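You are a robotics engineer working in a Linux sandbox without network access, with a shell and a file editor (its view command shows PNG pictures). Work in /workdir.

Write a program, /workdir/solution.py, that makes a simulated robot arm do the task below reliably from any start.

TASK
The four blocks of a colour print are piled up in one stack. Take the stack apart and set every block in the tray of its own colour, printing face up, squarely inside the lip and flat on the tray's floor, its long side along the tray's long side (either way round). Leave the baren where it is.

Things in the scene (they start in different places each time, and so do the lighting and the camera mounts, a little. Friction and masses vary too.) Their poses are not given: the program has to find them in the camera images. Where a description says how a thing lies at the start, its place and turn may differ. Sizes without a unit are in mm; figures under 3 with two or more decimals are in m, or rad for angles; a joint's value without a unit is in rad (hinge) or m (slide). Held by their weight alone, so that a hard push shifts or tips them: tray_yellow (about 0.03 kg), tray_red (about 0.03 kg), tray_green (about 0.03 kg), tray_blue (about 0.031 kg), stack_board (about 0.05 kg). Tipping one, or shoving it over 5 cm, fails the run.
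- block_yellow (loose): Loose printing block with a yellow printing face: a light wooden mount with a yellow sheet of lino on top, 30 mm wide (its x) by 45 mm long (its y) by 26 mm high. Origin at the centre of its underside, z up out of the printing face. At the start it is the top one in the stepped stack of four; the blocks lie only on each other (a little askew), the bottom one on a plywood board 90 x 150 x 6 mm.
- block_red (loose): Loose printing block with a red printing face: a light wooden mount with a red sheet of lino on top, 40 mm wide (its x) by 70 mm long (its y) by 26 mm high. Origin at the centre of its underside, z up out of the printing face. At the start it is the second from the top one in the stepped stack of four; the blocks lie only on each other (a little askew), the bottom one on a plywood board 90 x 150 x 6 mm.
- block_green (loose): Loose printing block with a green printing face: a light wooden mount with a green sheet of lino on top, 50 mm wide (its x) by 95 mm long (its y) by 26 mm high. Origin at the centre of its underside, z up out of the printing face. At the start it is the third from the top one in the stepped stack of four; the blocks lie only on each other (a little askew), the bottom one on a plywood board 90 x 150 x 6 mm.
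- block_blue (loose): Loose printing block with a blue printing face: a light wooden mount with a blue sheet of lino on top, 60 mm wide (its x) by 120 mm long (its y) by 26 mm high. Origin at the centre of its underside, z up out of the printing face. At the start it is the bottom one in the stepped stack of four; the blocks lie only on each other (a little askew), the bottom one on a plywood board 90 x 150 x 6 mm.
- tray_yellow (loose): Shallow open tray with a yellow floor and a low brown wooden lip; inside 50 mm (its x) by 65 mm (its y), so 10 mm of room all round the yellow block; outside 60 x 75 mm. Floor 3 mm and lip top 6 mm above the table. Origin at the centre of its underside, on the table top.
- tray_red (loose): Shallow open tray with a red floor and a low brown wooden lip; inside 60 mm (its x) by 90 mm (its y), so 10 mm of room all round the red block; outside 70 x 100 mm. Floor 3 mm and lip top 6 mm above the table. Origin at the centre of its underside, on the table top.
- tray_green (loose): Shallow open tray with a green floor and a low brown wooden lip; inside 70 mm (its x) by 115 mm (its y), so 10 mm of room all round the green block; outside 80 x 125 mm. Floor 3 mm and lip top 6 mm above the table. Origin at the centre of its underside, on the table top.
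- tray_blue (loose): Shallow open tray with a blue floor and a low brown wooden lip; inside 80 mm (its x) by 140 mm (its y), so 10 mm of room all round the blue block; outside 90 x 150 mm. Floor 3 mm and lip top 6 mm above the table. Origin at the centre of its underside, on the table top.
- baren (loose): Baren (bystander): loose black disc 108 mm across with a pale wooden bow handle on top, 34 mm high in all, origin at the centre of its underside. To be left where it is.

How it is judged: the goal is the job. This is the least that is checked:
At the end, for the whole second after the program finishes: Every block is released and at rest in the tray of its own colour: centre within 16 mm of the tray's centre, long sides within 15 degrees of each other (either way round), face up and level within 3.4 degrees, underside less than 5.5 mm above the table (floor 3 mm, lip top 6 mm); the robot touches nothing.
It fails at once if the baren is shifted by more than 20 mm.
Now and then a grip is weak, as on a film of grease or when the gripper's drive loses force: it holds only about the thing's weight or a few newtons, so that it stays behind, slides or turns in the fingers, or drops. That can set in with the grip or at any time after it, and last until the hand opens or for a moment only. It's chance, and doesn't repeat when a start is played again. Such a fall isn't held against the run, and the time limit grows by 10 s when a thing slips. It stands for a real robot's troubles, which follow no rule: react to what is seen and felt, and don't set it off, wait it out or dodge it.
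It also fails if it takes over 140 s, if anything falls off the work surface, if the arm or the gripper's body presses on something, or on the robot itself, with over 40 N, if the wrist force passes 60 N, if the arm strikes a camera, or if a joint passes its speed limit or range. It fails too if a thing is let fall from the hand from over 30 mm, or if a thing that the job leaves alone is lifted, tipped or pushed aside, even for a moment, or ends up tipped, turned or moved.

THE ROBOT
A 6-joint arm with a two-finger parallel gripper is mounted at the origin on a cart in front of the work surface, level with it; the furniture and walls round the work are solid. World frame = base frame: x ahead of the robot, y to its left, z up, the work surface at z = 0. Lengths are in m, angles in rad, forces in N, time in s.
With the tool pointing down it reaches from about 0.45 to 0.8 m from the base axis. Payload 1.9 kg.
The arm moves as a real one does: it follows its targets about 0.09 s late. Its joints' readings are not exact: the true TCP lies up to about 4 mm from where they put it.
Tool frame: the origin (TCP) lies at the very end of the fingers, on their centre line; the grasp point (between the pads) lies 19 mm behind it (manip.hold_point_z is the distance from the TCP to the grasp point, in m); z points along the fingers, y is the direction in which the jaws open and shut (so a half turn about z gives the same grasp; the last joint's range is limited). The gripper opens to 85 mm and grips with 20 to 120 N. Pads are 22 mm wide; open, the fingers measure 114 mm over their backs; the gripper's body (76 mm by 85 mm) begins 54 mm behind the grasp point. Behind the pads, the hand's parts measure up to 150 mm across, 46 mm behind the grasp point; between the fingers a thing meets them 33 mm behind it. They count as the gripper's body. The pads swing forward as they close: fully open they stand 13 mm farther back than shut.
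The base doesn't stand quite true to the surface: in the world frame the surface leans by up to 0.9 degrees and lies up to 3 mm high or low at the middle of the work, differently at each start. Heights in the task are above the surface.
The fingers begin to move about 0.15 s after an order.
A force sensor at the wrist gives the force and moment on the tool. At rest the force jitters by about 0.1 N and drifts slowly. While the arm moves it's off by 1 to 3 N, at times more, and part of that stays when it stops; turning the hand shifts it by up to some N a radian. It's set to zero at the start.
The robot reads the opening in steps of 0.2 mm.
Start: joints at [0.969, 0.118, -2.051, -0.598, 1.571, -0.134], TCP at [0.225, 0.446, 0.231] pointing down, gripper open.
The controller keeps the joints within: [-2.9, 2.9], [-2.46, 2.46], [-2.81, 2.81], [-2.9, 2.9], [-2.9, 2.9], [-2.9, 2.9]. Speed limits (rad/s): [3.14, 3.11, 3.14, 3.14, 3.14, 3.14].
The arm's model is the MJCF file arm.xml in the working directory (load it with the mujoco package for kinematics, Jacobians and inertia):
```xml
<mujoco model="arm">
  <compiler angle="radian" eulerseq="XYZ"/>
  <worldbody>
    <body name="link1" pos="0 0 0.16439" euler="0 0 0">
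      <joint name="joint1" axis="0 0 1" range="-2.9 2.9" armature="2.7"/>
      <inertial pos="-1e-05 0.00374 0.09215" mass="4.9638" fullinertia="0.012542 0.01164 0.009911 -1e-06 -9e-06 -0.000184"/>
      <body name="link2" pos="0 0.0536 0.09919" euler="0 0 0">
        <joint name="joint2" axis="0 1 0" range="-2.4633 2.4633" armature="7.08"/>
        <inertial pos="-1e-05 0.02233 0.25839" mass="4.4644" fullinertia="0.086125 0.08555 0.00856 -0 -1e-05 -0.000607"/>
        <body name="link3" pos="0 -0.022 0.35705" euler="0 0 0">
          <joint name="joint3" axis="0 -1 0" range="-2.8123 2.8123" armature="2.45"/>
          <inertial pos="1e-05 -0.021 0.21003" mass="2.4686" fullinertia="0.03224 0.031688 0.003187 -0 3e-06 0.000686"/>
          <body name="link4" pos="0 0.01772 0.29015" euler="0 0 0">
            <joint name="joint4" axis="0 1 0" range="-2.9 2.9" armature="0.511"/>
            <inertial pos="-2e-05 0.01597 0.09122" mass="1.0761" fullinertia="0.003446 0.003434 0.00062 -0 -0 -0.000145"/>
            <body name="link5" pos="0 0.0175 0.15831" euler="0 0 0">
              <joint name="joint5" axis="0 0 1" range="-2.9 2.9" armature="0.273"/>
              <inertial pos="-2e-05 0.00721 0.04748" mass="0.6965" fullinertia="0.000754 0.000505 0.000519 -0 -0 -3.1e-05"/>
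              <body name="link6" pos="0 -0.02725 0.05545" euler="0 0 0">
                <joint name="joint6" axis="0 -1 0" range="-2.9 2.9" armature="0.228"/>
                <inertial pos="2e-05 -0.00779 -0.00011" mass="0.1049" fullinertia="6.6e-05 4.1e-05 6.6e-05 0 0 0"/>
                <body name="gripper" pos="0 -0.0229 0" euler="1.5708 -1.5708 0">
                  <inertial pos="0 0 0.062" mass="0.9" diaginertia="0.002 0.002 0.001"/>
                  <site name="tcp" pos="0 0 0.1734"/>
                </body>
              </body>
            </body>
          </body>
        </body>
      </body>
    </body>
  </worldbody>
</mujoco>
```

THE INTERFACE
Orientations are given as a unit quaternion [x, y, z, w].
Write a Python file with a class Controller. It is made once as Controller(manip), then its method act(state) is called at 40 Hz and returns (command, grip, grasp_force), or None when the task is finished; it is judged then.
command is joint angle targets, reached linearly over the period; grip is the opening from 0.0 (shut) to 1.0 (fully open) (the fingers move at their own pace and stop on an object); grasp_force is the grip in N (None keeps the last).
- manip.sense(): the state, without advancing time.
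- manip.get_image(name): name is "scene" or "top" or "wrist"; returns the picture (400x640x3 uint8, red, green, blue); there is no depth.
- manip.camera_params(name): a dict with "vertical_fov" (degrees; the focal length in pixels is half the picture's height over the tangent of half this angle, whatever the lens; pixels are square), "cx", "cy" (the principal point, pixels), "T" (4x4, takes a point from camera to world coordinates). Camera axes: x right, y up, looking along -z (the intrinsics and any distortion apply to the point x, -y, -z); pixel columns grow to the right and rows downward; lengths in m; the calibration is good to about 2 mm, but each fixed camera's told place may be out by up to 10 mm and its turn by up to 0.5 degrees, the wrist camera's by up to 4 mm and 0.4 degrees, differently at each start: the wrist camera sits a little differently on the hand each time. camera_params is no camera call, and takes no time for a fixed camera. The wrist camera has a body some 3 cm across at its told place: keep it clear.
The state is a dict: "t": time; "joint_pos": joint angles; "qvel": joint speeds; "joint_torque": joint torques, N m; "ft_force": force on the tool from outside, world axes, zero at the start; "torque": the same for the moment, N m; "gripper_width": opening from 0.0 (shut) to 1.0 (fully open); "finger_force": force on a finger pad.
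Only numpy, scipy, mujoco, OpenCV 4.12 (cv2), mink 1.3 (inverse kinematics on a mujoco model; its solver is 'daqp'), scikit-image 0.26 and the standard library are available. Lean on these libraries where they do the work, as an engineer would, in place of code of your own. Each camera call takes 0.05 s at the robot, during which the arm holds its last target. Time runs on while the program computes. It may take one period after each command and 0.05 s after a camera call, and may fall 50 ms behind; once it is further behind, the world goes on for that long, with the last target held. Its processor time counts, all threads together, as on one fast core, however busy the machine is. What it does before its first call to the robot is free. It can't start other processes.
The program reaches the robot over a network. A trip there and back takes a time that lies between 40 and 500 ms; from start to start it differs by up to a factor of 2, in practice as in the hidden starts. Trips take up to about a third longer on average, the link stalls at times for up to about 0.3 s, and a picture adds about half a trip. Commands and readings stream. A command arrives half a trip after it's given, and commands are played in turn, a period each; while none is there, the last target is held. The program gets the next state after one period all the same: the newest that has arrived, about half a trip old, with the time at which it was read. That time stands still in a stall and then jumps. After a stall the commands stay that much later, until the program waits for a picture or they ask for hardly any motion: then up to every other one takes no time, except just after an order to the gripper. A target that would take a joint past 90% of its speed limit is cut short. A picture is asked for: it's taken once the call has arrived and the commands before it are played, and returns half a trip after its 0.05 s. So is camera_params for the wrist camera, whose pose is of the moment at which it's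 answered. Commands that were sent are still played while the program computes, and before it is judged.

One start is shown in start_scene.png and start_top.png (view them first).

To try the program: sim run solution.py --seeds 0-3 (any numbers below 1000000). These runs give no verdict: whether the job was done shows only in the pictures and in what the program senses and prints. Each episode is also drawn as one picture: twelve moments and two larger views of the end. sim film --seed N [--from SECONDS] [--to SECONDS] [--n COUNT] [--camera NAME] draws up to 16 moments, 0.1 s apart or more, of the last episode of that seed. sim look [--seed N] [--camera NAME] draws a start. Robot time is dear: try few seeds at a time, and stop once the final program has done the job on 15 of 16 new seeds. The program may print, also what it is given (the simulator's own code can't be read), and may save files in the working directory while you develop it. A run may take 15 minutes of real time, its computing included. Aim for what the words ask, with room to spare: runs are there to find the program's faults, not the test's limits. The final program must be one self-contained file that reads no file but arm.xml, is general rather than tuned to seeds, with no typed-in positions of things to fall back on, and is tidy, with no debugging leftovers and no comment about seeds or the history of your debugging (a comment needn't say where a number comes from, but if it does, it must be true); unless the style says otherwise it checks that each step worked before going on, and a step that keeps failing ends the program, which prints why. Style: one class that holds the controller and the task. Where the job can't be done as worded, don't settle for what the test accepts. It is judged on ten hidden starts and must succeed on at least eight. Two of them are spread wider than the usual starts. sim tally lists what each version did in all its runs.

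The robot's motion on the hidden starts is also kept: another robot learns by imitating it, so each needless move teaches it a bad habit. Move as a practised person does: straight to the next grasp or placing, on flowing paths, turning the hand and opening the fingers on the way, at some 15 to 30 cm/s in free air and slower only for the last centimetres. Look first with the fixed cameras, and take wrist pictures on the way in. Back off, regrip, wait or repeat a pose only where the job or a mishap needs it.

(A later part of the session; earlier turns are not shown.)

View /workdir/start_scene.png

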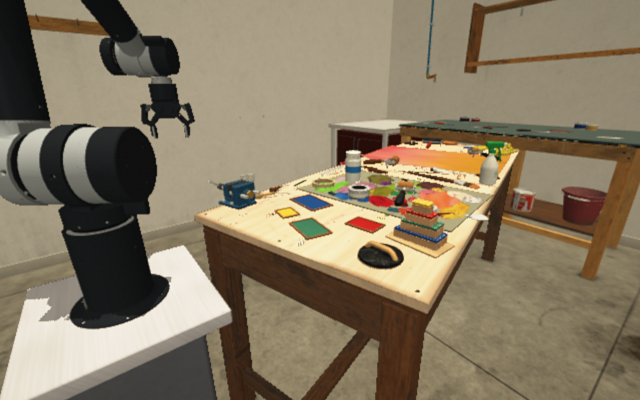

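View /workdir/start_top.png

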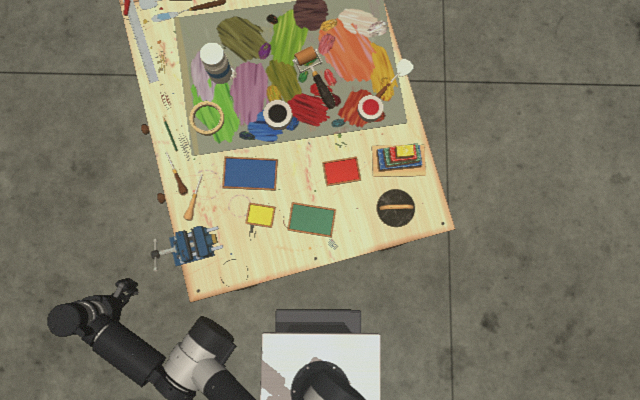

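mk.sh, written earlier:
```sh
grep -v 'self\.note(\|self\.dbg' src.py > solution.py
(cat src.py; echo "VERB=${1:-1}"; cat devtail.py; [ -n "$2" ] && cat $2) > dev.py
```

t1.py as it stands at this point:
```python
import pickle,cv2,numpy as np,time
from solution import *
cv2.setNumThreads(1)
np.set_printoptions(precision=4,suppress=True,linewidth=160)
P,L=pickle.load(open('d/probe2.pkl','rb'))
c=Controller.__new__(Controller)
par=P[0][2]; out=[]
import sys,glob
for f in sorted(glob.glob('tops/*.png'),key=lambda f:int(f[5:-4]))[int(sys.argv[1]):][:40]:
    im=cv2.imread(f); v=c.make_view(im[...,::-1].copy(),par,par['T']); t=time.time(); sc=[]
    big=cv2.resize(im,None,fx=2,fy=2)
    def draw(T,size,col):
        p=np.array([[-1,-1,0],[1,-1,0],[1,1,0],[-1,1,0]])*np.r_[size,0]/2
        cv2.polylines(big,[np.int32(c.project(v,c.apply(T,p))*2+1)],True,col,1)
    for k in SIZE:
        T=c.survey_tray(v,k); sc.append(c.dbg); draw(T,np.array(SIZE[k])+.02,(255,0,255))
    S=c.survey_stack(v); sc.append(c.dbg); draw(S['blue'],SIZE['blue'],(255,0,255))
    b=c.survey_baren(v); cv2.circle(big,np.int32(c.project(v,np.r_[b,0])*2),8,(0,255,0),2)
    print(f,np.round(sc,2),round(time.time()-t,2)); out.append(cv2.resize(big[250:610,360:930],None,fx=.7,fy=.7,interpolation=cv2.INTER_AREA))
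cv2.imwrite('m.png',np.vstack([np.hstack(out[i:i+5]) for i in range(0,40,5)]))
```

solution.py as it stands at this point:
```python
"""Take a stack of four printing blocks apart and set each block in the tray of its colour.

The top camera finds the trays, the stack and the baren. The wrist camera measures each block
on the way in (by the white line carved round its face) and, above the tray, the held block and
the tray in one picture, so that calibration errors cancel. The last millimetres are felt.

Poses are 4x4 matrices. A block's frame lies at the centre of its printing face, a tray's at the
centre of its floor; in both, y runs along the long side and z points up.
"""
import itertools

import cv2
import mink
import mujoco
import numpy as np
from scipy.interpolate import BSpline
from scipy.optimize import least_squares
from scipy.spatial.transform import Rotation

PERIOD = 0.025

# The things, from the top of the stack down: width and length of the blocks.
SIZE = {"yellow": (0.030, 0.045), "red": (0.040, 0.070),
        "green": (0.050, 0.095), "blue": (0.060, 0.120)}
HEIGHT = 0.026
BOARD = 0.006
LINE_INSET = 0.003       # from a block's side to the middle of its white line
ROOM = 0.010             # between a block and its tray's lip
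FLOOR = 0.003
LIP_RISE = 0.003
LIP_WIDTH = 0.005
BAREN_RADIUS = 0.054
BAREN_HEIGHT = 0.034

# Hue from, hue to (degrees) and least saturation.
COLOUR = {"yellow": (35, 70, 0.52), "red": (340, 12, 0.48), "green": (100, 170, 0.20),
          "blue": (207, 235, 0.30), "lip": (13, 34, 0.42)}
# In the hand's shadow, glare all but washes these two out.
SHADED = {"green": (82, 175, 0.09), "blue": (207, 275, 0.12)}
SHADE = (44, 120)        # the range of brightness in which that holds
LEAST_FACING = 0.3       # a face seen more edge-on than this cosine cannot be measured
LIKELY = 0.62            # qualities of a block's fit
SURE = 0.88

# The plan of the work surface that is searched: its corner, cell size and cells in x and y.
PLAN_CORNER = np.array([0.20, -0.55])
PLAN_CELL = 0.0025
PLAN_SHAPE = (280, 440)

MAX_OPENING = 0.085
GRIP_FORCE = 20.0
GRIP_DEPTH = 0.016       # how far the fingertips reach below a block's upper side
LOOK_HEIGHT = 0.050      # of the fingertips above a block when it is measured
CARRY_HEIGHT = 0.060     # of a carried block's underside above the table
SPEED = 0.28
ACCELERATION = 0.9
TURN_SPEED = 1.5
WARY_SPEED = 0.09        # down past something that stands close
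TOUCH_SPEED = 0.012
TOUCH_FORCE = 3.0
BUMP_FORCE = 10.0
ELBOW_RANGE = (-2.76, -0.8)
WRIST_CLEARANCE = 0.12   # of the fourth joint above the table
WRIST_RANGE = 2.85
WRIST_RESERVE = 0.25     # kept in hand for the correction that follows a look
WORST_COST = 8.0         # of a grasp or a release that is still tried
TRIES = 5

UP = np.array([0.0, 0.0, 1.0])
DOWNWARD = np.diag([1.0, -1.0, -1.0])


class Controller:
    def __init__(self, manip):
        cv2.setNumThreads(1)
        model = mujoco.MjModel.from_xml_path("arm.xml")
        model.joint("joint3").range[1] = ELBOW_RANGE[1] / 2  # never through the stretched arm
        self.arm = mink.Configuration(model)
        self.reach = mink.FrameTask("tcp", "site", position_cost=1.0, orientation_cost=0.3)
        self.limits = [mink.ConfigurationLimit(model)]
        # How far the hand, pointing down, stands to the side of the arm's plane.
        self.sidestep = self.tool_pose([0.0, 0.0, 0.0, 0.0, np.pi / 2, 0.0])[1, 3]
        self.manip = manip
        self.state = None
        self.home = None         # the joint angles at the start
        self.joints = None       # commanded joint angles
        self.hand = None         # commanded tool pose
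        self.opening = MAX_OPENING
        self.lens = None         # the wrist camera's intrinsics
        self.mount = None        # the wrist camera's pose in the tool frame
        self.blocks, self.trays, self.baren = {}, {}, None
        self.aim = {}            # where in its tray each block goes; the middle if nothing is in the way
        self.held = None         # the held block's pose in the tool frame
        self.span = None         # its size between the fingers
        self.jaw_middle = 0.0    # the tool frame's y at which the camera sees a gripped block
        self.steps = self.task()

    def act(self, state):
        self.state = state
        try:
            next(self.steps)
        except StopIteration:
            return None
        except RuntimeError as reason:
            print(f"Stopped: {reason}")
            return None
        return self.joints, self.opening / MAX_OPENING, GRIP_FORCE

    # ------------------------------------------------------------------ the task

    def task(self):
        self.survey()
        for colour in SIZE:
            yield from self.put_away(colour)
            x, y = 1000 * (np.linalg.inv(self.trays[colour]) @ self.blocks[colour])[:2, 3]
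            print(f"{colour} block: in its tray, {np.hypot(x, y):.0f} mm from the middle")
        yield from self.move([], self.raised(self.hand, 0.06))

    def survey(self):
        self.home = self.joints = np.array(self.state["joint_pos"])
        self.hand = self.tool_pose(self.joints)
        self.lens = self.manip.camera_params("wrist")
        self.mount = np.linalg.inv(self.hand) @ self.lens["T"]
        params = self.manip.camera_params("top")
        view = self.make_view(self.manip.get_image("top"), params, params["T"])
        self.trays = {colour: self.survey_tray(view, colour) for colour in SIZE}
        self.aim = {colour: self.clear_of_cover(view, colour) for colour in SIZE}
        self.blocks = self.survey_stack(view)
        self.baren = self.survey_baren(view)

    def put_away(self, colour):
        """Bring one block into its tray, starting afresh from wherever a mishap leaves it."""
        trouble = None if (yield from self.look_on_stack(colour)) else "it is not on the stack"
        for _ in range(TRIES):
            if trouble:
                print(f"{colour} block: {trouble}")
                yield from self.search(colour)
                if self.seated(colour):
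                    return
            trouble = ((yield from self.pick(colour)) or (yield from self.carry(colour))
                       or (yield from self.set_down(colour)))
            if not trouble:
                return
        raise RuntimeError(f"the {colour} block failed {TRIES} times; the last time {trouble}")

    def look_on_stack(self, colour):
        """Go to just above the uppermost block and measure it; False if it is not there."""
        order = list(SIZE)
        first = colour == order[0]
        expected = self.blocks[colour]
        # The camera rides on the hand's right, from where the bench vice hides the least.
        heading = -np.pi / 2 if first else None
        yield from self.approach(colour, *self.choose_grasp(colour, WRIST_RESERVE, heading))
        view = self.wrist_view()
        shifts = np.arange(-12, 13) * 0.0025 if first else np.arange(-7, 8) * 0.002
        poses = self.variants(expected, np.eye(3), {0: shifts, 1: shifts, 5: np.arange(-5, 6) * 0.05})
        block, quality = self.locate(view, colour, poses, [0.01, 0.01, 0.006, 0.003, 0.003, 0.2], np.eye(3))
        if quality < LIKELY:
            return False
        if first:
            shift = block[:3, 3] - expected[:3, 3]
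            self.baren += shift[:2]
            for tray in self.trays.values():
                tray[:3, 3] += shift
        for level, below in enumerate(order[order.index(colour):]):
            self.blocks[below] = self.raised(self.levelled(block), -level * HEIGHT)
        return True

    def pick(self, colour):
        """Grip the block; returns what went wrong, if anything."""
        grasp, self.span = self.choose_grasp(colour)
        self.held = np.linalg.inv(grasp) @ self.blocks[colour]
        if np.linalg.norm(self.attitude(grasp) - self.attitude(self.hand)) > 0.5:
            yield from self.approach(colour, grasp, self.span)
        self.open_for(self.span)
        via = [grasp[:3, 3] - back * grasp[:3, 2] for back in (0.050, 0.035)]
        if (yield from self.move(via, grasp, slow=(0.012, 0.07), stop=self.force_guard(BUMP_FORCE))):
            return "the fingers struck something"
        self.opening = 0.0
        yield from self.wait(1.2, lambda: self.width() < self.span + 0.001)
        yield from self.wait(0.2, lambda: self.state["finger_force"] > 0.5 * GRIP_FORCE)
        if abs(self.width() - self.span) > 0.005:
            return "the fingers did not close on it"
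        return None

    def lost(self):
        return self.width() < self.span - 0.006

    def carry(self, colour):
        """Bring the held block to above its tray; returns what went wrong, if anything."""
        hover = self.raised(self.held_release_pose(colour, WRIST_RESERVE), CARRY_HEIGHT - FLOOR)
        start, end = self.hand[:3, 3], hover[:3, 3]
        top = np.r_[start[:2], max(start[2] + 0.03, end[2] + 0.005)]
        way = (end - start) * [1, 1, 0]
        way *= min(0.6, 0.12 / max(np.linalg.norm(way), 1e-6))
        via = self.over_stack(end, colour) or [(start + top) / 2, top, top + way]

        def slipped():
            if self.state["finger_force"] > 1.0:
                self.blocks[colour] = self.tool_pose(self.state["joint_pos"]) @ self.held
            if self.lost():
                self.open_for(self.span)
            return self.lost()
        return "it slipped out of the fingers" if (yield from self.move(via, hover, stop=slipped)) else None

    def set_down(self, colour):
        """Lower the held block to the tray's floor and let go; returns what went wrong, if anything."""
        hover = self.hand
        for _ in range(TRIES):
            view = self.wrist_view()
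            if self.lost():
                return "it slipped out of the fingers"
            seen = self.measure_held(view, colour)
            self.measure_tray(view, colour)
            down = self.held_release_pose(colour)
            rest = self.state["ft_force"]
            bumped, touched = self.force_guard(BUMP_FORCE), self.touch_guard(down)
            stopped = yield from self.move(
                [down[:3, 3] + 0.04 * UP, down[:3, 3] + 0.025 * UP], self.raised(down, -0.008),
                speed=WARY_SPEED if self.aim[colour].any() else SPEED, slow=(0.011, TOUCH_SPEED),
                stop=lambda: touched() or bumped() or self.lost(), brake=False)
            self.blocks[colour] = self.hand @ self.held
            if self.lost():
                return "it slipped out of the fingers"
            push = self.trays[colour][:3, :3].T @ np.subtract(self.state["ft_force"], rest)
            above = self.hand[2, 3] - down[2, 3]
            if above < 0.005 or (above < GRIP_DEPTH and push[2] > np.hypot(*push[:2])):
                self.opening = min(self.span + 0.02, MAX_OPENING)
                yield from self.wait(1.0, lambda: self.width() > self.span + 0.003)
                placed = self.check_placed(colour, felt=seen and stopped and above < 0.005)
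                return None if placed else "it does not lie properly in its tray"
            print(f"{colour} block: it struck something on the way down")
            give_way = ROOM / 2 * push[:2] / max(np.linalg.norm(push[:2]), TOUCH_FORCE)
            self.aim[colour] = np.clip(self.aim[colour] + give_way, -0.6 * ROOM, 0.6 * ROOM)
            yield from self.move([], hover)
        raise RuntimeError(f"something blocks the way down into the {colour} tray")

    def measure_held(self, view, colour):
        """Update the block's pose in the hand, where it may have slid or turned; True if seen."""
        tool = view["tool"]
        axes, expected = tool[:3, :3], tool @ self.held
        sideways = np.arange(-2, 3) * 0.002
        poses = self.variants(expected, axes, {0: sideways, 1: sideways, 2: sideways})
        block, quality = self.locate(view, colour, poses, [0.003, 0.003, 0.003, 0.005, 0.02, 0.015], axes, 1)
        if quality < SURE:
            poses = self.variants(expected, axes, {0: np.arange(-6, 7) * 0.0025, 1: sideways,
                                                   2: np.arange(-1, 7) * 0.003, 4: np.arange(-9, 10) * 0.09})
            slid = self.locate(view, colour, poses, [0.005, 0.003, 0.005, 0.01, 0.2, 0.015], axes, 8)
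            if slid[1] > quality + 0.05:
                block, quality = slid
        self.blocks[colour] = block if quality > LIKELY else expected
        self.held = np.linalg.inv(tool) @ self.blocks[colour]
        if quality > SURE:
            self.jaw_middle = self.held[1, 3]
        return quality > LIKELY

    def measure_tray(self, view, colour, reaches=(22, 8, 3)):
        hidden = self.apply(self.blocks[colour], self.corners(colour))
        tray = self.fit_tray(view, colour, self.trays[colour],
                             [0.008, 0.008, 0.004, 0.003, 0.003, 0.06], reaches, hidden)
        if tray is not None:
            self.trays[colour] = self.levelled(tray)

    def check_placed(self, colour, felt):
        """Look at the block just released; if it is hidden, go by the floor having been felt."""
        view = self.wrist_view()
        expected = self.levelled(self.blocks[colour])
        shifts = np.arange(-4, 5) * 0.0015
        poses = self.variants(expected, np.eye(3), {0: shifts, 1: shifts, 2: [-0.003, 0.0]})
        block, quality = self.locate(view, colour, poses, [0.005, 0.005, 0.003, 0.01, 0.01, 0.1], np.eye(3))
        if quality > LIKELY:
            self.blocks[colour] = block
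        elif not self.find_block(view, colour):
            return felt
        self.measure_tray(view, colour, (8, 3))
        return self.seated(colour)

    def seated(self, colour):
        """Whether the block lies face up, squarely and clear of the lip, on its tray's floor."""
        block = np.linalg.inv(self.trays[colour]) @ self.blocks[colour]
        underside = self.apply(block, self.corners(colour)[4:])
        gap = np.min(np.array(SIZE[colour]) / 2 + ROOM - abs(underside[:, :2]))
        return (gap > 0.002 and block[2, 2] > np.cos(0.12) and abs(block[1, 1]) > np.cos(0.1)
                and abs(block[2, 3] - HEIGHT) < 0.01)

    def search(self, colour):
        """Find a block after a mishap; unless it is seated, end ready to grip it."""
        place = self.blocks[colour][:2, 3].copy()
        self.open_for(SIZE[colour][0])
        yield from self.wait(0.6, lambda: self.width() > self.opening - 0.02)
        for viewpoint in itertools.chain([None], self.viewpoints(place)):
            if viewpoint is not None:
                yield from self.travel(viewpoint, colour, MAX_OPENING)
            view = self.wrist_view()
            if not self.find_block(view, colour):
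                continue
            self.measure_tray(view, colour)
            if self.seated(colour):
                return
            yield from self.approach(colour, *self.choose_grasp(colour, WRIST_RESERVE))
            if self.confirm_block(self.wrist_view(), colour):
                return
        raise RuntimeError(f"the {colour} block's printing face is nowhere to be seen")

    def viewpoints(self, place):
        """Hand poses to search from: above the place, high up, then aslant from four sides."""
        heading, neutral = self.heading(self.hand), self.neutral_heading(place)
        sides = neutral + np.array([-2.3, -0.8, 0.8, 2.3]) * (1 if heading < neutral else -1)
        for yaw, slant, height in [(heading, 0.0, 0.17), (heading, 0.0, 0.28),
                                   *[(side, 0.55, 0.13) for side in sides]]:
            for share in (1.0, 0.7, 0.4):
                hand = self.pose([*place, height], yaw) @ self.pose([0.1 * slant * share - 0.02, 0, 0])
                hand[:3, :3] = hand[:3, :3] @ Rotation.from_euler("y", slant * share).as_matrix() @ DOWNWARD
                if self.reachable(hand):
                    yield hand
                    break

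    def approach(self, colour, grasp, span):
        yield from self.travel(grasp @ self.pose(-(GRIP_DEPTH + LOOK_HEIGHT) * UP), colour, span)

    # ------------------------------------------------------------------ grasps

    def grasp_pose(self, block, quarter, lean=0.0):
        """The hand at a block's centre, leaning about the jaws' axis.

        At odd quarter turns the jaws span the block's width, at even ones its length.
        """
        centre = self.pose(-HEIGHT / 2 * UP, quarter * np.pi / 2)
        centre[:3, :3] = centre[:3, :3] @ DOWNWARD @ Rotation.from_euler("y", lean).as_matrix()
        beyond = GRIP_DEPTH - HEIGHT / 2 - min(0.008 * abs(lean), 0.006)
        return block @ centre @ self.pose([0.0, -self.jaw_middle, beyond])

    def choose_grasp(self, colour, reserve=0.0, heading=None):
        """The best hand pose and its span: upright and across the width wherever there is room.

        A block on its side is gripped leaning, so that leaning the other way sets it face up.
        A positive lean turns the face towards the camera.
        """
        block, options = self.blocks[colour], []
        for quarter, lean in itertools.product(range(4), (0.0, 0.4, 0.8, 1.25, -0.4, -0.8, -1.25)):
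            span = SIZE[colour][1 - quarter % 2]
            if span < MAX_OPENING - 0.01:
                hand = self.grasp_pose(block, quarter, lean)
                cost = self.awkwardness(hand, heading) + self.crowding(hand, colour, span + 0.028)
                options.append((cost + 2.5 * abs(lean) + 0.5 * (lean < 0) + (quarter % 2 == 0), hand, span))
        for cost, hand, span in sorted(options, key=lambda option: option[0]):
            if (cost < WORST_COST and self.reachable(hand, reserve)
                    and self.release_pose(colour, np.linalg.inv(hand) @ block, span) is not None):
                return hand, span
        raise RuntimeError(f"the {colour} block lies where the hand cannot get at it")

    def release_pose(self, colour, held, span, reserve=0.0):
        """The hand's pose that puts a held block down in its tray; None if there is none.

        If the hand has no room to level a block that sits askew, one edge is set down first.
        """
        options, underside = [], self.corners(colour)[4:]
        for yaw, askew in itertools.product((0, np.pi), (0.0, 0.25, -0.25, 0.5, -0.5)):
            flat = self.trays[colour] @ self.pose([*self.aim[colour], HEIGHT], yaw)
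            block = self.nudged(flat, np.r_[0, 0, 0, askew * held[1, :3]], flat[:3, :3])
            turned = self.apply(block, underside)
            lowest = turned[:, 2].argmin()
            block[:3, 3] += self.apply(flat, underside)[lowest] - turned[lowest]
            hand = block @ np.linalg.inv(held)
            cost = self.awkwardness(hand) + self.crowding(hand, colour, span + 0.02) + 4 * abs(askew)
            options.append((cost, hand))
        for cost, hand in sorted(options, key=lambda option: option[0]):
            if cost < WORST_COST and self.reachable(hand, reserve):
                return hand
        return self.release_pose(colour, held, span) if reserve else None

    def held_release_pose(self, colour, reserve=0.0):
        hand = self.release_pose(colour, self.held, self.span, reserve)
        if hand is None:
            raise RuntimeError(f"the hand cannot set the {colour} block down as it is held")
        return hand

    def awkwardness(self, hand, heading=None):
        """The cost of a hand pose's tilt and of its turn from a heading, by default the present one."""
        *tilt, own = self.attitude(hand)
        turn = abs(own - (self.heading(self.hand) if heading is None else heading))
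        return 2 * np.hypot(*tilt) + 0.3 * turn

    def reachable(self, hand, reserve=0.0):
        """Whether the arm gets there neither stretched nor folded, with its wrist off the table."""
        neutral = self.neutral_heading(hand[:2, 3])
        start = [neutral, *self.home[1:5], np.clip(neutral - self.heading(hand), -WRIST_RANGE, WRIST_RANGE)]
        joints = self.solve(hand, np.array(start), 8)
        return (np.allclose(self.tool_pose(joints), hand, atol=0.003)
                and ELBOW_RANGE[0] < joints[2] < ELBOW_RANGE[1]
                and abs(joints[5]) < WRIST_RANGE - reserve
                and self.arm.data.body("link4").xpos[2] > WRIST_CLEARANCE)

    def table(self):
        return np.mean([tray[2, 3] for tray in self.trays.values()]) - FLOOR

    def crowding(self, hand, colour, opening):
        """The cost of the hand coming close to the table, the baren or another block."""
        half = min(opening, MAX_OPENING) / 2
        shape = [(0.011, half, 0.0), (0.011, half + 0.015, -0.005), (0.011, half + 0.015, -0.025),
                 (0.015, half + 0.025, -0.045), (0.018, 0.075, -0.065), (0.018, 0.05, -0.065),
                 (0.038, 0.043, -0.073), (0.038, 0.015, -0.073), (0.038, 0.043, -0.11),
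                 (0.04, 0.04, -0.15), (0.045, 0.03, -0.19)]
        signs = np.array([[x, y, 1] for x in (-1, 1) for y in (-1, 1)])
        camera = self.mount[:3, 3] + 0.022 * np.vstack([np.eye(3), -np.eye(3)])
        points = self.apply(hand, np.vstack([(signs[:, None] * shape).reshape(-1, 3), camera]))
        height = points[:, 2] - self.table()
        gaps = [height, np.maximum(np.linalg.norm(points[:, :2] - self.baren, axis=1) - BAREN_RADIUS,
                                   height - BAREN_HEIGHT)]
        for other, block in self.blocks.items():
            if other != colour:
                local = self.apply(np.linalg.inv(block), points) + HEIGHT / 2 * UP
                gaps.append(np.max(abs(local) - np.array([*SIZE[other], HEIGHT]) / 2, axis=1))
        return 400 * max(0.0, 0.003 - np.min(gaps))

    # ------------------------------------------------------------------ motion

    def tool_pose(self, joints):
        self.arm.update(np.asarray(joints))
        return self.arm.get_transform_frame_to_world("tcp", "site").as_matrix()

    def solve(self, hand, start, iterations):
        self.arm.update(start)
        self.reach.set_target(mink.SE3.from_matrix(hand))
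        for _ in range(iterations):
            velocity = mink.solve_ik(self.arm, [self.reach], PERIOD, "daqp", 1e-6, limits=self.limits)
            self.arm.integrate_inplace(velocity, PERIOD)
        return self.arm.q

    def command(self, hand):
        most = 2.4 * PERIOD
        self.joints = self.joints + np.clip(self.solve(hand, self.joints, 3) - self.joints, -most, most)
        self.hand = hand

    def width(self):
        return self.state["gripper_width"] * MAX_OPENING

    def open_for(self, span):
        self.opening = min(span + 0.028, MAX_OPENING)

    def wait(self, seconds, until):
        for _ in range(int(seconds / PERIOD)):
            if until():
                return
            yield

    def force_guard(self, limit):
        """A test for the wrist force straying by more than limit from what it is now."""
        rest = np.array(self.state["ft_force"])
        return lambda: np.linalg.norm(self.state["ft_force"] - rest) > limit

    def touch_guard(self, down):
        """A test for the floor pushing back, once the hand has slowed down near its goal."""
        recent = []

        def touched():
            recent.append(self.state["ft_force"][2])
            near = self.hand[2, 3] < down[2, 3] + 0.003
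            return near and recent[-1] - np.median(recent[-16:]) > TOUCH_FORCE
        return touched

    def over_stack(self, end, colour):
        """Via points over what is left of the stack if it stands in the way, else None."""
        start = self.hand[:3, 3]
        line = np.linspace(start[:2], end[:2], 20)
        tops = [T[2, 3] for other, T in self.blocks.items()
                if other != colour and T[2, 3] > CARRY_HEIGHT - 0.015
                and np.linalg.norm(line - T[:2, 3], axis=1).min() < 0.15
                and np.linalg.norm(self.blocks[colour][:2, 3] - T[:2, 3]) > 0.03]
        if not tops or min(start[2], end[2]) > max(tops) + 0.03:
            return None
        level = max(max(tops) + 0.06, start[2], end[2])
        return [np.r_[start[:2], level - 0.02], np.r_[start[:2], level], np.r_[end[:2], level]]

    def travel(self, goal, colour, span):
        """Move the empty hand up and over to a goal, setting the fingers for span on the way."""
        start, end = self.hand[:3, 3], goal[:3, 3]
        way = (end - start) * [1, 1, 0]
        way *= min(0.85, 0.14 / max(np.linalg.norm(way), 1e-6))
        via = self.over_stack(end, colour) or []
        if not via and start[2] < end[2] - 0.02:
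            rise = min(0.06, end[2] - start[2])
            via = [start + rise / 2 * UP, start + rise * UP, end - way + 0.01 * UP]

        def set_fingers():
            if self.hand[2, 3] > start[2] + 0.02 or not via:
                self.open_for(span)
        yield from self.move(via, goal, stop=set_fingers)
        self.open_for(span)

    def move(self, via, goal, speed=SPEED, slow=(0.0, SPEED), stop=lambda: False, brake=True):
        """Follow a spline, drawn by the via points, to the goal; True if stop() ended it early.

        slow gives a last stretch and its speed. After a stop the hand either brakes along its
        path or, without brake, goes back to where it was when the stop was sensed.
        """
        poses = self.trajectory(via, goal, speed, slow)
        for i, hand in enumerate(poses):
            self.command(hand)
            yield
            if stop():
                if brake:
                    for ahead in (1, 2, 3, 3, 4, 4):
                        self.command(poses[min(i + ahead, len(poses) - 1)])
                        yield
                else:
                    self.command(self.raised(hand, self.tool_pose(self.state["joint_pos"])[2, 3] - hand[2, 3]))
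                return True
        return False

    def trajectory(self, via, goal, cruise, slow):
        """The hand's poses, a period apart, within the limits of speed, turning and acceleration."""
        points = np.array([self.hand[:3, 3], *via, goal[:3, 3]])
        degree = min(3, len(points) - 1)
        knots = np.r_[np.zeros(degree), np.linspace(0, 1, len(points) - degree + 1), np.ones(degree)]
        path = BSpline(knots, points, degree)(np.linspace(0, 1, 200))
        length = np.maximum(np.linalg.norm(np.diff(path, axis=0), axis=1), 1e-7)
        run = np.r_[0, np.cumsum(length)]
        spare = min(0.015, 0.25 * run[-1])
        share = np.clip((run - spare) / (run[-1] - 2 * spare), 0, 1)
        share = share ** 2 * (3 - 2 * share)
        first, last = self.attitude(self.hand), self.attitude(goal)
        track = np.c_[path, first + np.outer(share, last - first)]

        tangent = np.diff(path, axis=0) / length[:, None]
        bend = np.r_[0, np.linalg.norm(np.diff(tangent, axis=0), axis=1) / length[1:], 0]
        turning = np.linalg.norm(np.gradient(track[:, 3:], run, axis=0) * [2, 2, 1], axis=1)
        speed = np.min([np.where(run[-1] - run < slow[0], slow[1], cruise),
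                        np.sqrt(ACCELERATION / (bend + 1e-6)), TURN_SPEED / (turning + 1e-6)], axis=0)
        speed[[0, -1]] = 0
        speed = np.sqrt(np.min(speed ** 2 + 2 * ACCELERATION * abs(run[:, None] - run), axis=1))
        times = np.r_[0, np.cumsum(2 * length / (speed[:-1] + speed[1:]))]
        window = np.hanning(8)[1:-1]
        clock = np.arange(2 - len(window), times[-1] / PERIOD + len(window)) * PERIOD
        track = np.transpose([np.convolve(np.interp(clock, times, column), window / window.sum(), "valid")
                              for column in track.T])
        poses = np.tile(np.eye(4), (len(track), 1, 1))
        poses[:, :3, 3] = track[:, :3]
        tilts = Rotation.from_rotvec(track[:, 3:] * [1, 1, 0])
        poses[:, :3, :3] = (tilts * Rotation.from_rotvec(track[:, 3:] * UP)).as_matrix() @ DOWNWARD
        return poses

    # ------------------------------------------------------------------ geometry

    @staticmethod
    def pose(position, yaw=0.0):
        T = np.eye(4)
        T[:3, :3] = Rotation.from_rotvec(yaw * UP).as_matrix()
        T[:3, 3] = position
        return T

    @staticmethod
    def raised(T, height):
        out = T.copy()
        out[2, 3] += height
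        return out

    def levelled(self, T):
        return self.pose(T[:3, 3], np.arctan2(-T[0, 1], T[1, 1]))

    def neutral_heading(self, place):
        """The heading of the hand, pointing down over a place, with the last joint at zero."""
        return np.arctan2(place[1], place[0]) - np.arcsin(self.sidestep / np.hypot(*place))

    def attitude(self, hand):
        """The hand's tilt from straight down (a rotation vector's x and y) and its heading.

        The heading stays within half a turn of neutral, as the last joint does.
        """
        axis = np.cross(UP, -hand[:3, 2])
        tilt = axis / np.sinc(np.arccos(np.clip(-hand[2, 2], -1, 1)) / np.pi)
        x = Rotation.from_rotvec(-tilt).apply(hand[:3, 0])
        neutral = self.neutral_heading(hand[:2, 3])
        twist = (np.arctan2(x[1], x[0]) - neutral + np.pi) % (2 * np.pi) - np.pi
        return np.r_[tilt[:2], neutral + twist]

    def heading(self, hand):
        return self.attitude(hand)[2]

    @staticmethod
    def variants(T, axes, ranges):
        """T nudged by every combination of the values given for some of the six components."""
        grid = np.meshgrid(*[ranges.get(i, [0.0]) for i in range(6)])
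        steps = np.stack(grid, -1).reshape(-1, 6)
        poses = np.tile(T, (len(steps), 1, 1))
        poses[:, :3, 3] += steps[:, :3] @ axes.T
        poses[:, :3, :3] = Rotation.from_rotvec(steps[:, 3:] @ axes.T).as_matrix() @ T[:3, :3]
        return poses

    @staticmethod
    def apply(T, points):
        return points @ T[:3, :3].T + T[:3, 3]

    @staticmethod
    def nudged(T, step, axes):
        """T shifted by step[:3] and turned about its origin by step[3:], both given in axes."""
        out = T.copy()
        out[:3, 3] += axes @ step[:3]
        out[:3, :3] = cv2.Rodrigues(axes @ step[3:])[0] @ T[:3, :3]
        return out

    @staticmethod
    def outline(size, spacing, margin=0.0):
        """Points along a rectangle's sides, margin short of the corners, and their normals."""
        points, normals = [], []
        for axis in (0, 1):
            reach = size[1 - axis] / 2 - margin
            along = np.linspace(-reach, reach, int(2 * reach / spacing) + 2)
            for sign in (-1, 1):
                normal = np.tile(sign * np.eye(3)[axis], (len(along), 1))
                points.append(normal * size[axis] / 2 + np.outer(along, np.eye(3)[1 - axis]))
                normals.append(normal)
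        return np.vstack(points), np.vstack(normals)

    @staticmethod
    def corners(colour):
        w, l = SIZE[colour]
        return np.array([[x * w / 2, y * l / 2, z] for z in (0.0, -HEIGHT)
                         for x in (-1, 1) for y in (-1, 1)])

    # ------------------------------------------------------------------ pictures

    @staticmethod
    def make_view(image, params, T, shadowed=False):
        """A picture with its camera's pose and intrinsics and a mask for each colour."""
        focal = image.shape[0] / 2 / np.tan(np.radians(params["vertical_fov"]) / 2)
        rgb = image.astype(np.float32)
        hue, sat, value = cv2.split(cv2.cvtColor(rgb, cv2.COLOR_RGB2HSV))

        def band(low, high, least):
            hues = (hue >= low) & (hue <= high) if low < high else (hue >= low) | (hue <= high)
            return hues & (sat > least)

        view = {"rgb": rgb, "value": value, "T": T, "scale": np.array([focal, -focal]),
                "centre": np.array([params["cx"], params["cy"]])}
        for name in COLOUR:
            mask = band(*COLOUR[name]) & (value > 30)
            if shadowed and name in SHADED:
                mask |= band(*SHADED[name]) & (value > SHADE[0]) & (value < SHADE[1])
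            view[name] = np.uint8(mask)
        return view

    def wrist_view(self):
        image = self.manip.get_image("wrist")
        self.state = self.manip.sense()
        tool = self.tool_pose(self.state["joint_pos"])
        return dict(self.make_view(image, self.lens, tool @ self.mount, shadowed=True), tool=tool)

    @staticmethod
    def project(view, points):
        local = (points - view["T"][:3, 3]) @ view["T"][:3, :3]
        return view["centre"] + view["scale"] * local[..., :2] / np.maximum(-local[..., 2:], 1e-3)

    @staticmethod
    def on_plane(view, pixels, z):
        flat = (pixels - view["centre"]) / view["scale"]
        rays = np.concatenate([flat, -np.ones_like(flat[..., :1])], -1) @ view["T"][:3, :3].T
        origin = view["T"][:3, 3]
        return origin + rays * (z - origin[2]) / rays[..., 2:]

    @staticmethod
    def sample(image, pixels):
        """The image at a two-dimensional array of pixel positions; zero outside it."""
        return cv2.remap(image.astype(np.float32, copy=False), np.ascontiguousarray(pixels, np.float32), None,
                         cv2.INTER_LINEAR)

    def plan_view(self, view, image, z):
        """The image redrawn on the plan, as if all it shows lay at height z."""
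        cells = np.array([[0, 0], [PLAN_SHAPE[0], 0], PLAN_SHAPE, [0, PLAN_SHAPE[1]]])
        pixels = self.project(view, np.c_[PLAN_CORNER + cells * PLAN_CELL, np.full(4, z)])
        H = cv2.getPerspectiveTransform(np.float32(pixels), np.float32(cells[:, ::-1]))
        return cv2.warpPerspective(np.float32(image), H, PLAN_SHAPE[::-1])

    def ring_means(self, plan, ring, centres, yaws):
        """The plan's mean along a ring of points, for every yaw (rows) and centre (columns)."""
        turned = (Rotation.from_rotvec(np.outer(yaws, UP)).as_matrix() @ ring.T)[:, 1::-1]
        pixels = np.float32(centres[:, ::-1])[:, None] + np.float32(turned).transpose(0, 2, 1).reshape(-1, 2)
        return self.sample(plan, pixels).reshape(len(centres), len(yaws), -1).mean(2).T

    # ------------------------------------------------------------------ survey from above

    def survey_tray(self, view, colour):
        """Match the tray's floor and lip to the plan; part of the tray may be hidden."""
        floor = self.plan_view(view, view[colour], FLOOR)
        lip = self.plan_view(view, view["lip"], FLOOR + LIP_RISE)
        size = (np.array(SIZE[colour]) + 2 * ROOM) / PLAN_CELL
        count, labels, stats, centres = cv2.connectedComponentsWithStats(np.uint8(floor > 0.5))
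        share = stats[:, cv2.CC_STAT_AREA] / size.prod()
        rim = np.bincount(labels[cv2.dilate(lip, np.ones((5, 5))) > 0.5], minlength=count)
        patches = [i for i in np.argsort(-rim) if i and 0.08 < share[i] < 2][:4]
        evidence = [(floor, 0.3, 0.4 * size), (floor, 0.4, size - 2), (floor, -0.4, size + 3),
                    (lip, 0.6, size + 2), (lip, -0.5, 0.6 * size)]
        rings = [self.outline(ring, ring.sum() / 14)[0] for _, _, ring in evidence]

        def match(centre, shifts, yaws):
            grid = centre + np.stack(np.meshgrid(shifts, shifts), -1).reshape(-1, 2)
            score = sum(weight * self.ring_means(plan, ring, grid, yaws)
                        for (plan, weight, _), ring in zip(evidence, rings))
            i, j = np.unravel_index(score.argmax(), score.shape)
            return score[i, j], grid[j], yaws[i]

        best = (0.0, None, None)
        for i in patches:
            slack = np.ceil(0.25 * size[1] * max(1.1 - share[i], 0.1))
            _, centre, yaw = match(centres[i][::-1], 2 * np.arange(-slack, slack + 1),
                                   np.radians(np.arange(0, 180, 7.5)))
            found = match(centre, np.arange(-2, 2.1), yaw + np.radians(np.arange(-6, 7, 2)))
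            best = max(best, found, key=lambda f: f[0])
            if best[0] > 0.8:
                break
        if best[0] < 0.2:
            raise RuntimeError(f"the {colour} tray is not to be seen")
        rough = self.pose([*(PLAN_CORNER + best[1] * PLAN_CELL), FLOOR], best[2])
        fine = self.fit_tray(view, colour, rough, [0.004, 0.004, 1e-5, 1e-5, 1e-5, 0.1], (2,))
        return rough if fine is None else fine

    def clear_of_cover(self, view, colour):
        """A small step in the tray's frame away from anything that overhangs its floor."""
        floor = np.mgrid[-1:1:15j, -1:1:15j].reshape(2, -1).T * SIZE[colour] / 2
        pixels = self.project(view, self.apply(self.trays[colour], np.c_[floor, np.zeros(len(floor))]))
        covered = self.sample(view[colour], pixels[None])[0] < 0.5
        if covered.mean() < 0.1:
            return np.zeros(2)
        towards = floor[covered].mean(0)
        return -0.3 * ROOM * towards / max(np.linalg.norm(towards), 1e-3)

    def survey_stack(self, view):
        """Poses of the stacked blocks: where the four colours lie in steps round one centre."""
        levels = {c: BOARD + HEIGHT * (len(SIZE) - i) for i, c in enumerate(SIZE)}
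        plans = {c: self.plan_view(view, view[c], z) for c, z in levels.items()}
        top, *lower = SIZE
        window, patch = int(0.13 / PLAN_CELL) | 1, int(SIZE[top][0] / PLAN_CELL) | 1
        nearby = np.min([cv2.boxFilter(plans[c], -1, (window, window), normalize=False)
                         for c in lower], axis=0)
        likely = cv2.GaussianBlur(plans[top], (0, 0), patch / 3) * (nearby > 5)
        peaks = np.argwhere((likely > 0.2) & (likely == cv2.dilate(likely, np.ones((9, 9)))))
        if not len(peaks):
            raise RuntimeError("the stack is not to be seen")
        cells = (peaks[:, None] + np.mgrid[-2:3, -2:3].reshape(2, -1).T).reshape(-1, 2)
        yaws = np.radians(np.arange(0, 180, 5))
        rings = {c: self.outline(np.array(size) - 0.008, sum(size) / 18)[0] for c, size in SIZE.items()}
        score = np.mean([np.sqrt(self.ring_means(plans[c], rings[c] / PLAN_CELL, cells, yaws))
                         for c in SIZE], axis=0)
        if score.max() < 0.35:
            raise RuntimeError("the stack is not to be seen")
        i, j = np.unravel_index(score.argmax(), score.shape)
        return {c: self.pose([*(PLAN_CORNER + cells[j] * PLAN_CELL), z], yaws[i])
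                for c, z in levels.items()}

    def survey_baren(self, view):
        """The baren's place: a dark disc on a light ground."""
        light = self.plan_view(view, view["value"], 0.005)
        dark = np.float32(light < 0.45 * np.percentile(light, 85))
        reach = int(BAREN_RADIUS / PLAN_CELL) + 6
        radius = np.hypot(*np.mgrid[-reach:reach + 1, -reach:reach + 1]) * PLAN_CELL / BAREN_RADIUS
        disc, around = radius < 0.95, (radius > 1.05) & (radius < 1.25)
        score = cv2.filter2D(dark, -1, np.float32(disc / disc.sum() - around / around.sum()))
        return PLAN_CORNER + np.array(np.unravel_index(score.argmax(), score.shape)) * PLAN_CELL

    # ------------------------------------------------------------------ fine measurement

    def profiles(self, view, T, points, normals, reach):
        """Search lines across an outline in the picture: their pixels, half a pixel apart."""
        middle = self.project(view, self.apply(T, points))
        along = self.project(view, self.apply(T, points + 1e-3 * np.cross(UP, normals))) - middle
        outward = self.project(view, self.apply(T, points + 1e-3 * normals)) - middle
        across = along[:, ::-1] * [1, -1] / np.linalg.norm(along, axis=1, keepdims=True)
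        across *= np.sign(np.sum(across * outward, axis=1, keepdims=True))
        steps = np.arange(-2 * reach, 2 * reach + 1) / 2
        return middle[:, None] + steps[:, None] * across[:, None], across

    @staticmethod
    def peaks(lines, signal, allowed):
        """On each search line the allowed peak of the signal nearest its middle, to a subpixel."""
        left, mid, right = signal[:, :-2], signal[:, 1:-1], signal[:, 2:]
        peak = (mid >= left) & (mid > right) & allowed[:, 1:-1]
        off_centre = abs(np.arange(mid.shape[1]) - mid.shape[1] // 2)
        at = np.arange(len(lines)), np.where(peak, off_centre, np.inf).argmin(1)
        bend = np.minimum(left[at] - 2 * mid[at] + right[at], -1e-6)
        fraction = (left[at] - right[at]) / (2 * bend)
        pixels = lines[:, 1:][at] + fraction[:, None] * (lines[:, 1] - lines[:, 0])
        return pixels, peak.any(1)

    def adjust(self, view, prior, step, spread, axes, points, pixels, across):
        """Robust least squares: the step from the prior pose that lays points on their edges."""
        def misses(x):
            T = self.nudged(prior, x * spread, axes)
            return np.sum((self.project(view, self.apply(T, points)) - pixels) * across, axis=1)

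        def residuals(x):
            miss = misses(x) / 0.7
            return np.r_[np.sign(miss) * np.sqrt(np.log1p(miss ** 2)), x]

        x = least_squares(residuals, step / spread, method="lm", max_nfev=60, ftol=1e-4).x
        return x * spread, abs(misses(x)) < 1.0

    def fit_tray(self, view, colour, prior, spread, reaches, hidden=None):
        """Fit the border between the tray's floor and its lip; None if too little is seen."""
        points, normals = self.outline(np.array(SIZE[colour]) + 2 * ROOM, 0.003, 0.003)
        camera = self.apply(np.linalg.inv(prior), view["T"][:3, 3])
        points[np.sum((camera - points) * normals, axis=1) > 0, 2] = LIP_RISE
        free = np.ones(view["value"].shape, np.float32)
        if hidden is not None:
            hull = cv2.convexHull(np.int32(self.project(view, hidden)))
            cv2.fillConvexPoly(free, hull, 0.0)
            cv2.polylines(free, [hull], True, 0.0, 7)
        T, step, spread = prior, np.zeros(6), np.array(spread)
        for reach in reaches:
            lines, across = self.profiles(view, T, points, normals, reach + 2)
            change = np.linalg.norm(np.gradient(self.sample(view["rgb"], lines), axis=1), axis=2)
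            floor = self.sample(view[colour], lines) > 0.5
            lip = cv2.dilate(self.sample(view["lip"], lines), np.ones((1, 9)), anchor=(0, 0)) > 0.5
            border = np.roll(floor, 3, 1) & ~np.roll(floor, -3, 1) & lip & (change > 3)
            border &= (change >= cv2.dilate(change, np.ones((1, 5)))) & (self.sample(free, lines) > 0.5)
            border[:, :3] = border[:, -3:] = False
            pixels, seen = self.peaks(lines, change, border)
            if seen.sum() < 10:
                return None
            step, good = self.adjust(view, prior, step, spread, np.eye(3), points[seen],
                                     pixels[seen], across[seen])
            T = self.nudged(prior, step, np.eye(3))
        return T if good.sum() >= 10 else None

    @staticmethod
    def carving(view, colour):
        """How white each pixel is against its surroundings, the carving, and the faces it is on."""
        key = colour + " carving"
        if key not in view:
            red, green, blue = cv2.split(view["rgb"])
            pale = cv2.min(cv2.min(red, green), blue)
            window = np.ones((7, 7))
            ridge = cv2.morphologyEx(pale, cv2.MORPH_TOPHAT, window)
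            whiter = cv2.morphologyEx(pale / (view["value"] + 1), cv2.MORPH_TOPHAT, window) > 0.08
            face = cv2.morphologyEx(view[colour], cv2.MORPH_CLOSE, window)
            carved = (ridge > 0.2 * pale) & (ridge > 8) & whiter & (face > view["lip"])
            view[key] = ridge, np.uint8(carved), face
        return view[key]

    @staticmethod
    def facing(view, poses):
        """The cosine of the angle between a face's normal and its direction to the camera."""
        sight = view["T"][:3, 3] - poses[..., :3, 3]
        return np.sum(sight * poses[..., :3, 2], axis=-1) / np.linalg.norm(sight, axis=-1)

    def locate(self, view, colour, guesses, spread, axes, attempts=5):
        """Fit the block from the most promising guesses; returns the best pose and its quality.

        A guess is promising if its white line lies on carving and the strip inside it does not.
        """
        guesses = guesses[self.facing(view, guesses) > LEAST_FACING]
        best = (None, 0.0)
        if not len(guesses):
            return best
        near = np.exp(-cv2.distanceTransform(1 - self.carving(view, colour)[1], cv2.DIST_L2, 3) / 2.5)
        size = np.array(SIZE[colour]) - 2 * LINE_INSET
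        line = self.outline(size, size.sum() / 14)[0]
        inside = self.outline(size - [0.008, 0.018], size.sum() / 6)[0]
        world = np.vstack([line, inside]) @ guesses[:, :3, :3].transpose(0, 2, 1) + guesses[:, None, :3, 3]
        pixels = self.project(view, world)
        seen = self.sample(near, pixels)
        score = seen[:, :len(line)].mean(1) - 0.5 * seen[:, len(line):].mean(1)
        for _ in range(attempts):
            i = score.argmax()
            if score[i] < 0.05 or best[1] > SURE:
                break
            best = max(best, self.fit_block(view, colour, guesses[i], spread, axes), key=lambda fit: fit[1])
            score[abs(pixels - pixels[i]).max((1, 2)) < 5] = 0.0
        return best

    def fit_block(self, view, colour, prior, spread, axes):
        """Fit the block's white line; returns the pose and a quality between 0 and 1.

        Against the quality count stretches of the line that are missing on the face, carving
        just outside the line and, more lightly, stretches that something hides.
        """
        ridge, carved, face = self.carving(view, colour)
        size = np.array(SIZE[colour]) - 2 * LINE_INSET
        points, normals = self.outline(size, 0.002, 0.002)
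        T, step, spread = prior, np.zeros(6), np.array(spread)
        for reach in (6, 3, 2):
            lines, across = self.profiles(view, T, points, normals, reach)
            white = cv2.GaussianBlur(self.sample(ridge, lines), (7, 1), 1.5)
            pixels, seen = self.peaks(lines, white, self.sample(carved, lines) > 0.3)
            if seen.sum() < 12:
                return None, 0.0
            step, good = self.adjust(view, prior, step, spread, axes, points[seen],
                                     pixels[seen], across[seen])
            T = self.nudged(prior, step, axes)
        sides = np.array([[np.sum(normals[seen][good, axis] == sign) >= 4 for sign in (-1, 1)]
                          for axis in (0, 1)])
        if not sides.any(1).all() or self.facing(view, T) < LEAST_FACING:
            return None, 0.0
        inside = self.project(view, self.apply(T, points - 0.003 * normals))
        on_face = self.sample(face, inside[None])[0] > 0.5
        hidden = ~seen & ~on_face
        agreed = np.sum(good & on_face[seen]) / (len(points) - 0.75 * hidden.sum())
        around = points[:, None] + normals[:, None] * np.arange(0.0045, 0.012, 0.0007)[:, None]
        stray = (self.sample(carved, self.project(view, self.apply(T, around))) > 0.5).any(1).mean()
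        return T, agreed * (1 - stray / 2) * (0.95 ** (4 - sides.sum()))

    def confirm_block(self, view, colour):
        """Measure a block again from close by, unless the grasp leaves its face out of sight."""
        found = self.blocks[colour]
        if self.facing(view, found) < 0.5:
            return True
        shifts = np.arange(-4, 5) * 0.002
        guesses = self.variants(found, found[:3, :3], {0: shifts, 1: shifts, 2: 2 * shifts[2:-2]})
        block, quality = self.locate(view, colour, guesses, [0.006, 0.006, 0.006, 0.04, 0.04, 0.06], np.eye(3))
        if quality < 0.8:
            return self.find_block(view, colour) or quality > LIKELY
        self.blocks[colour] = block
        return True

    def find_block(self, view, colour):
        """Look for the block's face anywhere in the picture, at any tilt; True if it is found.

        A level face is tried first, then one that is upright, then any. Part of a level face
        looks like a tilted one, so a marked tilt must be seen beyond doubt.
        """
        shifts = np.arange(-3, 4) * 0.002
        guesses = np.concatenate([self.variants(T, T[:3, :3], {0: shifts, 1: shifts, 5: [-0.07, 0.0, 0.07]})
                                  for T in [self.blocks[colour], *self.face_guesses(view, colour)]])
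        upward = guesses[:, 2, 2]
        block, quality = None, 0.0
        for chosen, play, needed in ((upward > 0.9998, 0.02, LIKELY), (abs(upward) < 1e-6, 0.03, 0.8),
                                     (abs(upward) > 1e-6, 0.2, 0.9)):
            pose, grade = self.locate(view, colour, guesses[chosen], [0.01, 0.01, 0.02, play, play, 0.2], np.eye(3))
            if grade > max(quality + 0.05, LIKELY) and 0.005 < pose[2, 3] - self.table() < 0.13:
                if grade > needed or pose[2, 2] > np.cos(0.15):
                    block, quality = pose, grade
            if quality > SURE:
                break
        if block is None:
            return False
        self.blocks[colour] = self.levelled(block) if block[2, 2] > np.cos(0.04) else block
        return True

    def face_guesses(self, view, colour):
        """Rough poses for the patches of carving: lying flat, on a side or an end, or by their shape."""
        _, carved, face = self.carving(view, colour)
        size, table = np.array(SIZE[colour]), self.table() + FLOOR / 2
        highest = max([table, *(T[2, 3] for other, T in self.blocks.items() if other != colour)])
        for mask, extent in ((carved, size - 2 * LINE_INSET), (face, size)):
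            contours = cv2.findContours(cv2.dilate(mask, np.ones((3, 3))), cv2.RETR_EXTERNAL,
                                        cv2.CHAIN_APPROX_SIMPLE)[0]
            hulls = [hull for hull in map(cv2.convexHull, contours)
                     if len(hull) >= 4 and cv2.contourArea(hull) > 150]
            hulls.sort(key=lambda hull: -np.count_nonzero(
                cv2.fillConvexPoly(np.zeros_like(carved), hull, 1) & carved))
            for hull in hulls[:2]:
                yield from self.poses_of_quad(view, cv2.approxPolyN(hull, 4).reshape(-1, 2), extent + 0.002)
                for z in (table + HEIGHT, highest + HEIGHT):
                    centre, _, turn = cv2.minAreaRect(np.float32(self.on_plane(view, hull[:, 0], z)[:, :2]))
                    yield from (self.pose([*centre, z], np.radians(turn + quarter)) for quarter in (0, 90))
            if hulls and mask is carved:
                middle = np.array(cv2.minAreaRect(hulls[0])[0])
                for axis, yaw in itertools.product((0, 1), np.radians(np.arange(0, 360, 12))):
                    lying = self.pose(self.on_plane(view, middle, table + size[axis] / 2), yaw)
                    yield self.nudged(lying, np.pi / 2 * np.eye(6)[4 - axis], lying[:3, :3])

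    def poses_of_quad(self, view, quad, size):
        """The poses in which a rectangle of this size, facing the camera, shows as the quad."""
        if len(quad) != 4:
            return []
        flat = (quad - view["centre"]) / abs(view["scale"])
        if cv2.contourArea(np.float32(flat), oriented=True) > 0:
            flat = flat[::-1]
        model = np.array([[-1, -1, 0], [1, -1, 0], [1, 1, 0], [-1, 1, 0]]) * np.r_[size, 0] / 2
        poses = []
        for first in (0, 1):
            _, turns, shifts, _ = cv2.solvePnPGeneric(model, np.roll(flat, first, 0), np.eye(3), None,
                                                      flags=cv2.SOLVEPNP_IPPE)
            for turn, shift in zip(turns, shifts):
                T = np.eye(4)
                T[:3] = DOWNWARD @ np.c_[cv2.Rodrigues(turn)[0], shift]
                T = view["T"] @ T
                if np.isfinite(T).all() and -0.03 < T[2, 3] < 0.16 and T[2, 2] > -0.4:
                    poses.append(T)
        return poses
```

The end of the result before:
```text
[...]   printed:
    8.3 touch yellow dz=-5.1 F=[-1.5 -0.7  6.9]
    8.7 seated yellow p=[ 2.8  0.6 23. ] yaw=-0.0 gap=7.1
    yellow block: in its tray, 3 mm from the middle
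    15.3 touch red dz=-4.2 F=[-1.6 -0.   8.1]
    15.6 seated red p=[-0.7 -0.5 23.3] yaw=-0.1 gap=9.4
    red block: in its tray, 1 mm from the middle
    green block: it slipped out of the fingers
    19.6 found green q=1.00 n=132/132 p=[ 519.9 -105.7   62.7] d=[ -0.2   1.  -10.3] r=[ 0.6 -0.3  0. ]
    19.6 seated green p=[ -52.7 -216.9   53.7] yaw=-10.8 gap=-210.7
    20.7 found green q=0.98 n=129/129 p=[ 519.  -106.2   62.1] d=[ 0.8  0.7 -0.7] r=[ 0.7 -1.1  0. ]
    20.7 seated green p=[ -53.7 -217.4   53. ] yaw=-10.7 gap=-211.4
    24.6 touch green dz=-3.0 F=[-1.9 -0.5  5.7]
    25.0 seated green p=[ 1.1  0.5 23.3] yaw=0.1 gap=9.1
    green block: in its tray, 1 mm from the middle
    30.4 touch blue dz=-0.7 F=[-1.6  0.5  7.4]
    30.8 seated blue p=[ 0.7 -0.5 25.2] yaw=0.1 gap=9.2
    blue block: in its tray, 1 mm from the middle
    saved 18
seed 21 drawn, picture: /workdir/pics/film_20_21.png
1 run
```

```bash
cd /workdir; python - <<'E'
s=open('src.py').read()
def rep(a,b):
    global s
    assert a in s,a
    s=s.replace(a,b)
def cut(a,b,new):
    global s
    i=s.index(a); j=s.index(b,i) if b else len(s); s=s[:i]+new+s[j:]
rep("LIP_WIDTH = 0.005\n","")
rep('''        if (yield from self.move(via, grasp, slow=(0.012, 0.07), stop=self.force_guard(BUMP_FORCE))):
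''','''        struck = self.force_guard(BUMP_FORCE)
        if (yield from self.move(via, grasp, slow=(0.012, 0.07), stop=struck, brake=False)):
''')
cut("            bumped, touched = self.force_guard","            self.note(\"touch\"",'''            stopped = yield from self.lower(down, wary=self.aim[colour].any())
''')
rep('''    def measure_held(''','''    def lower(self, down, wary):
        """Go down until the floor is felt or something goes wrong; False if nothing was felt.

        With a slack grip the hand goes gently, lest the fingers shut and strike a fallen block.
        """
        bumped, touched = self.force_guard(BUMP_FORCE), self.touch_guard(down)
        beyond, slow = self.raised(down, -0.008), (0.011, TOUCH_SPEED)
        via = [down[:3, 3] + height * UP for height in (0.04, 0.025)]
        ended = False

        def stop():
            nonlocal ended
            ended = touched() or bumped() or self.lost()
            return ended

        if not self.slack():
            early = yield from self.move(via, beyond, WARY_SPEED if wary else SPEED, slow,
                                         lambda: stop() or self.slack(), brake=False)
            if ended or not early:
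                return ended
        via = [point for point in via if point[2] < self.hand[2, 3]]
        return (yield from self.move(via, beyond, WARY_SPEED / 2, slow, stop, brake=False))

    def measure_held(''')
rep('''    def lost(self):''','''    def slack(self):
        return self.state["finger_force"] < 0.4 * GRIP_FORCE

    def lost(self):''')
rep('''lambda: self.state["finger_force"] > 0.5 * GRIP_FORCE)''','''lambda: not self.slack())''')
rep("np.r_[start[:2], level - 0.02], np.r_","np.r_[start[:2], 0.3 * start[2] + 0.7 * level], np.r_")
rep('''        heading = -np.pi / 2 if first else None
        yield from self.approach(colour, *self.choose_grasp(colour, WRIST_RESERVE, heading))''','''        heading, reserve = (-np.pi / 2, WRIST_RESERVE) if first else (None, 0.0)
        yield from self.approach(colour, *self.choose_grasp(colour, reserve, heading))''')
open('src.py','w').write(s)
E
sh mk.sh 0; python - <<'E'
import pickle,glob,numpy as np
np.set_printoptions(precision=2,suppress=True,linewidth=200)
N,L,lens=pickle.load(open(glob.glob('/workdir/d/r17_*')[0],'rb'))
print([(round(s['t']),round(s['joint_pos'][5],2)) for s,h,o in L[::40]])
E
mkdir -p tops_old; mv tops/* tops_old/; for s in $(seq 200 359); do f=$(sim look --seed $s --camera top | awk '{print $2}'); mv $f tops/$s.png; done
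sed -i 's/from solution import/from src import/' t1.py; for k in 0 40 80 120; do python t1.py $k > o$k.txt; cp m.png m$k.png; done; cat o*.txt | tr -d '[]' | awk '{m=9; for(i=2;i<=5;i++) if($i<m) m=$i; if(m<0.7||$6<0.58) print}'; cat o*.txt | wc -l
```

```text
[(0, np.float64(-0.13)), (1, np.float64(0.55)), (2, np.float64(1.91)), (3, np.float64(2.57)), (4, np.float64(2.52)), (5, np.float64(1.96)), (7, np.float64(1.44)), (8, np.float64(1.45)), (9, np.float64(1.58)), (10, np.float64(2.42)), (11, np.float64(2.5)), (12, np.float64(2.39)), (13, np.float64(1.45)), (14, np.float64(1.44)), (15, np.float64(2.28)), (16, np.float64(2.52)), (17, np.float64(2.49)), (18, np.float64(1.57)), (19, np.float64(1.02)), (20, np.float64(1.0)), (22, np.float64(1.13)), (23, np.float64(2.04)), (24, np.float64(2.52)), (25, np.float64(2.56)), (26, np.float64(2.09)), (27, np.float64(1.3)), (28, np.float64(1.14)), (29, np.float64(1.13))]
tops/220.png 1.22 1.22 1.03 1.1  0.57 0.34
tops/234.png 1.17 1.13 0.35 1.04 0.74 0.48
tops/326.png 0.6  1.18 1.15 1.13 0.67 0.38
tops/333.png 1.19 1.22 0.74 0.84 0.48 0.44
tops/253.png 1.11 1.22 0.68 1.04 0.74 0.4
tops/278.png 1.13 1.18 0.68 1.11 0.77 0.29
tops/296.png 1.18 1.18 1.13 0.65 0.67 0.59
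160
```

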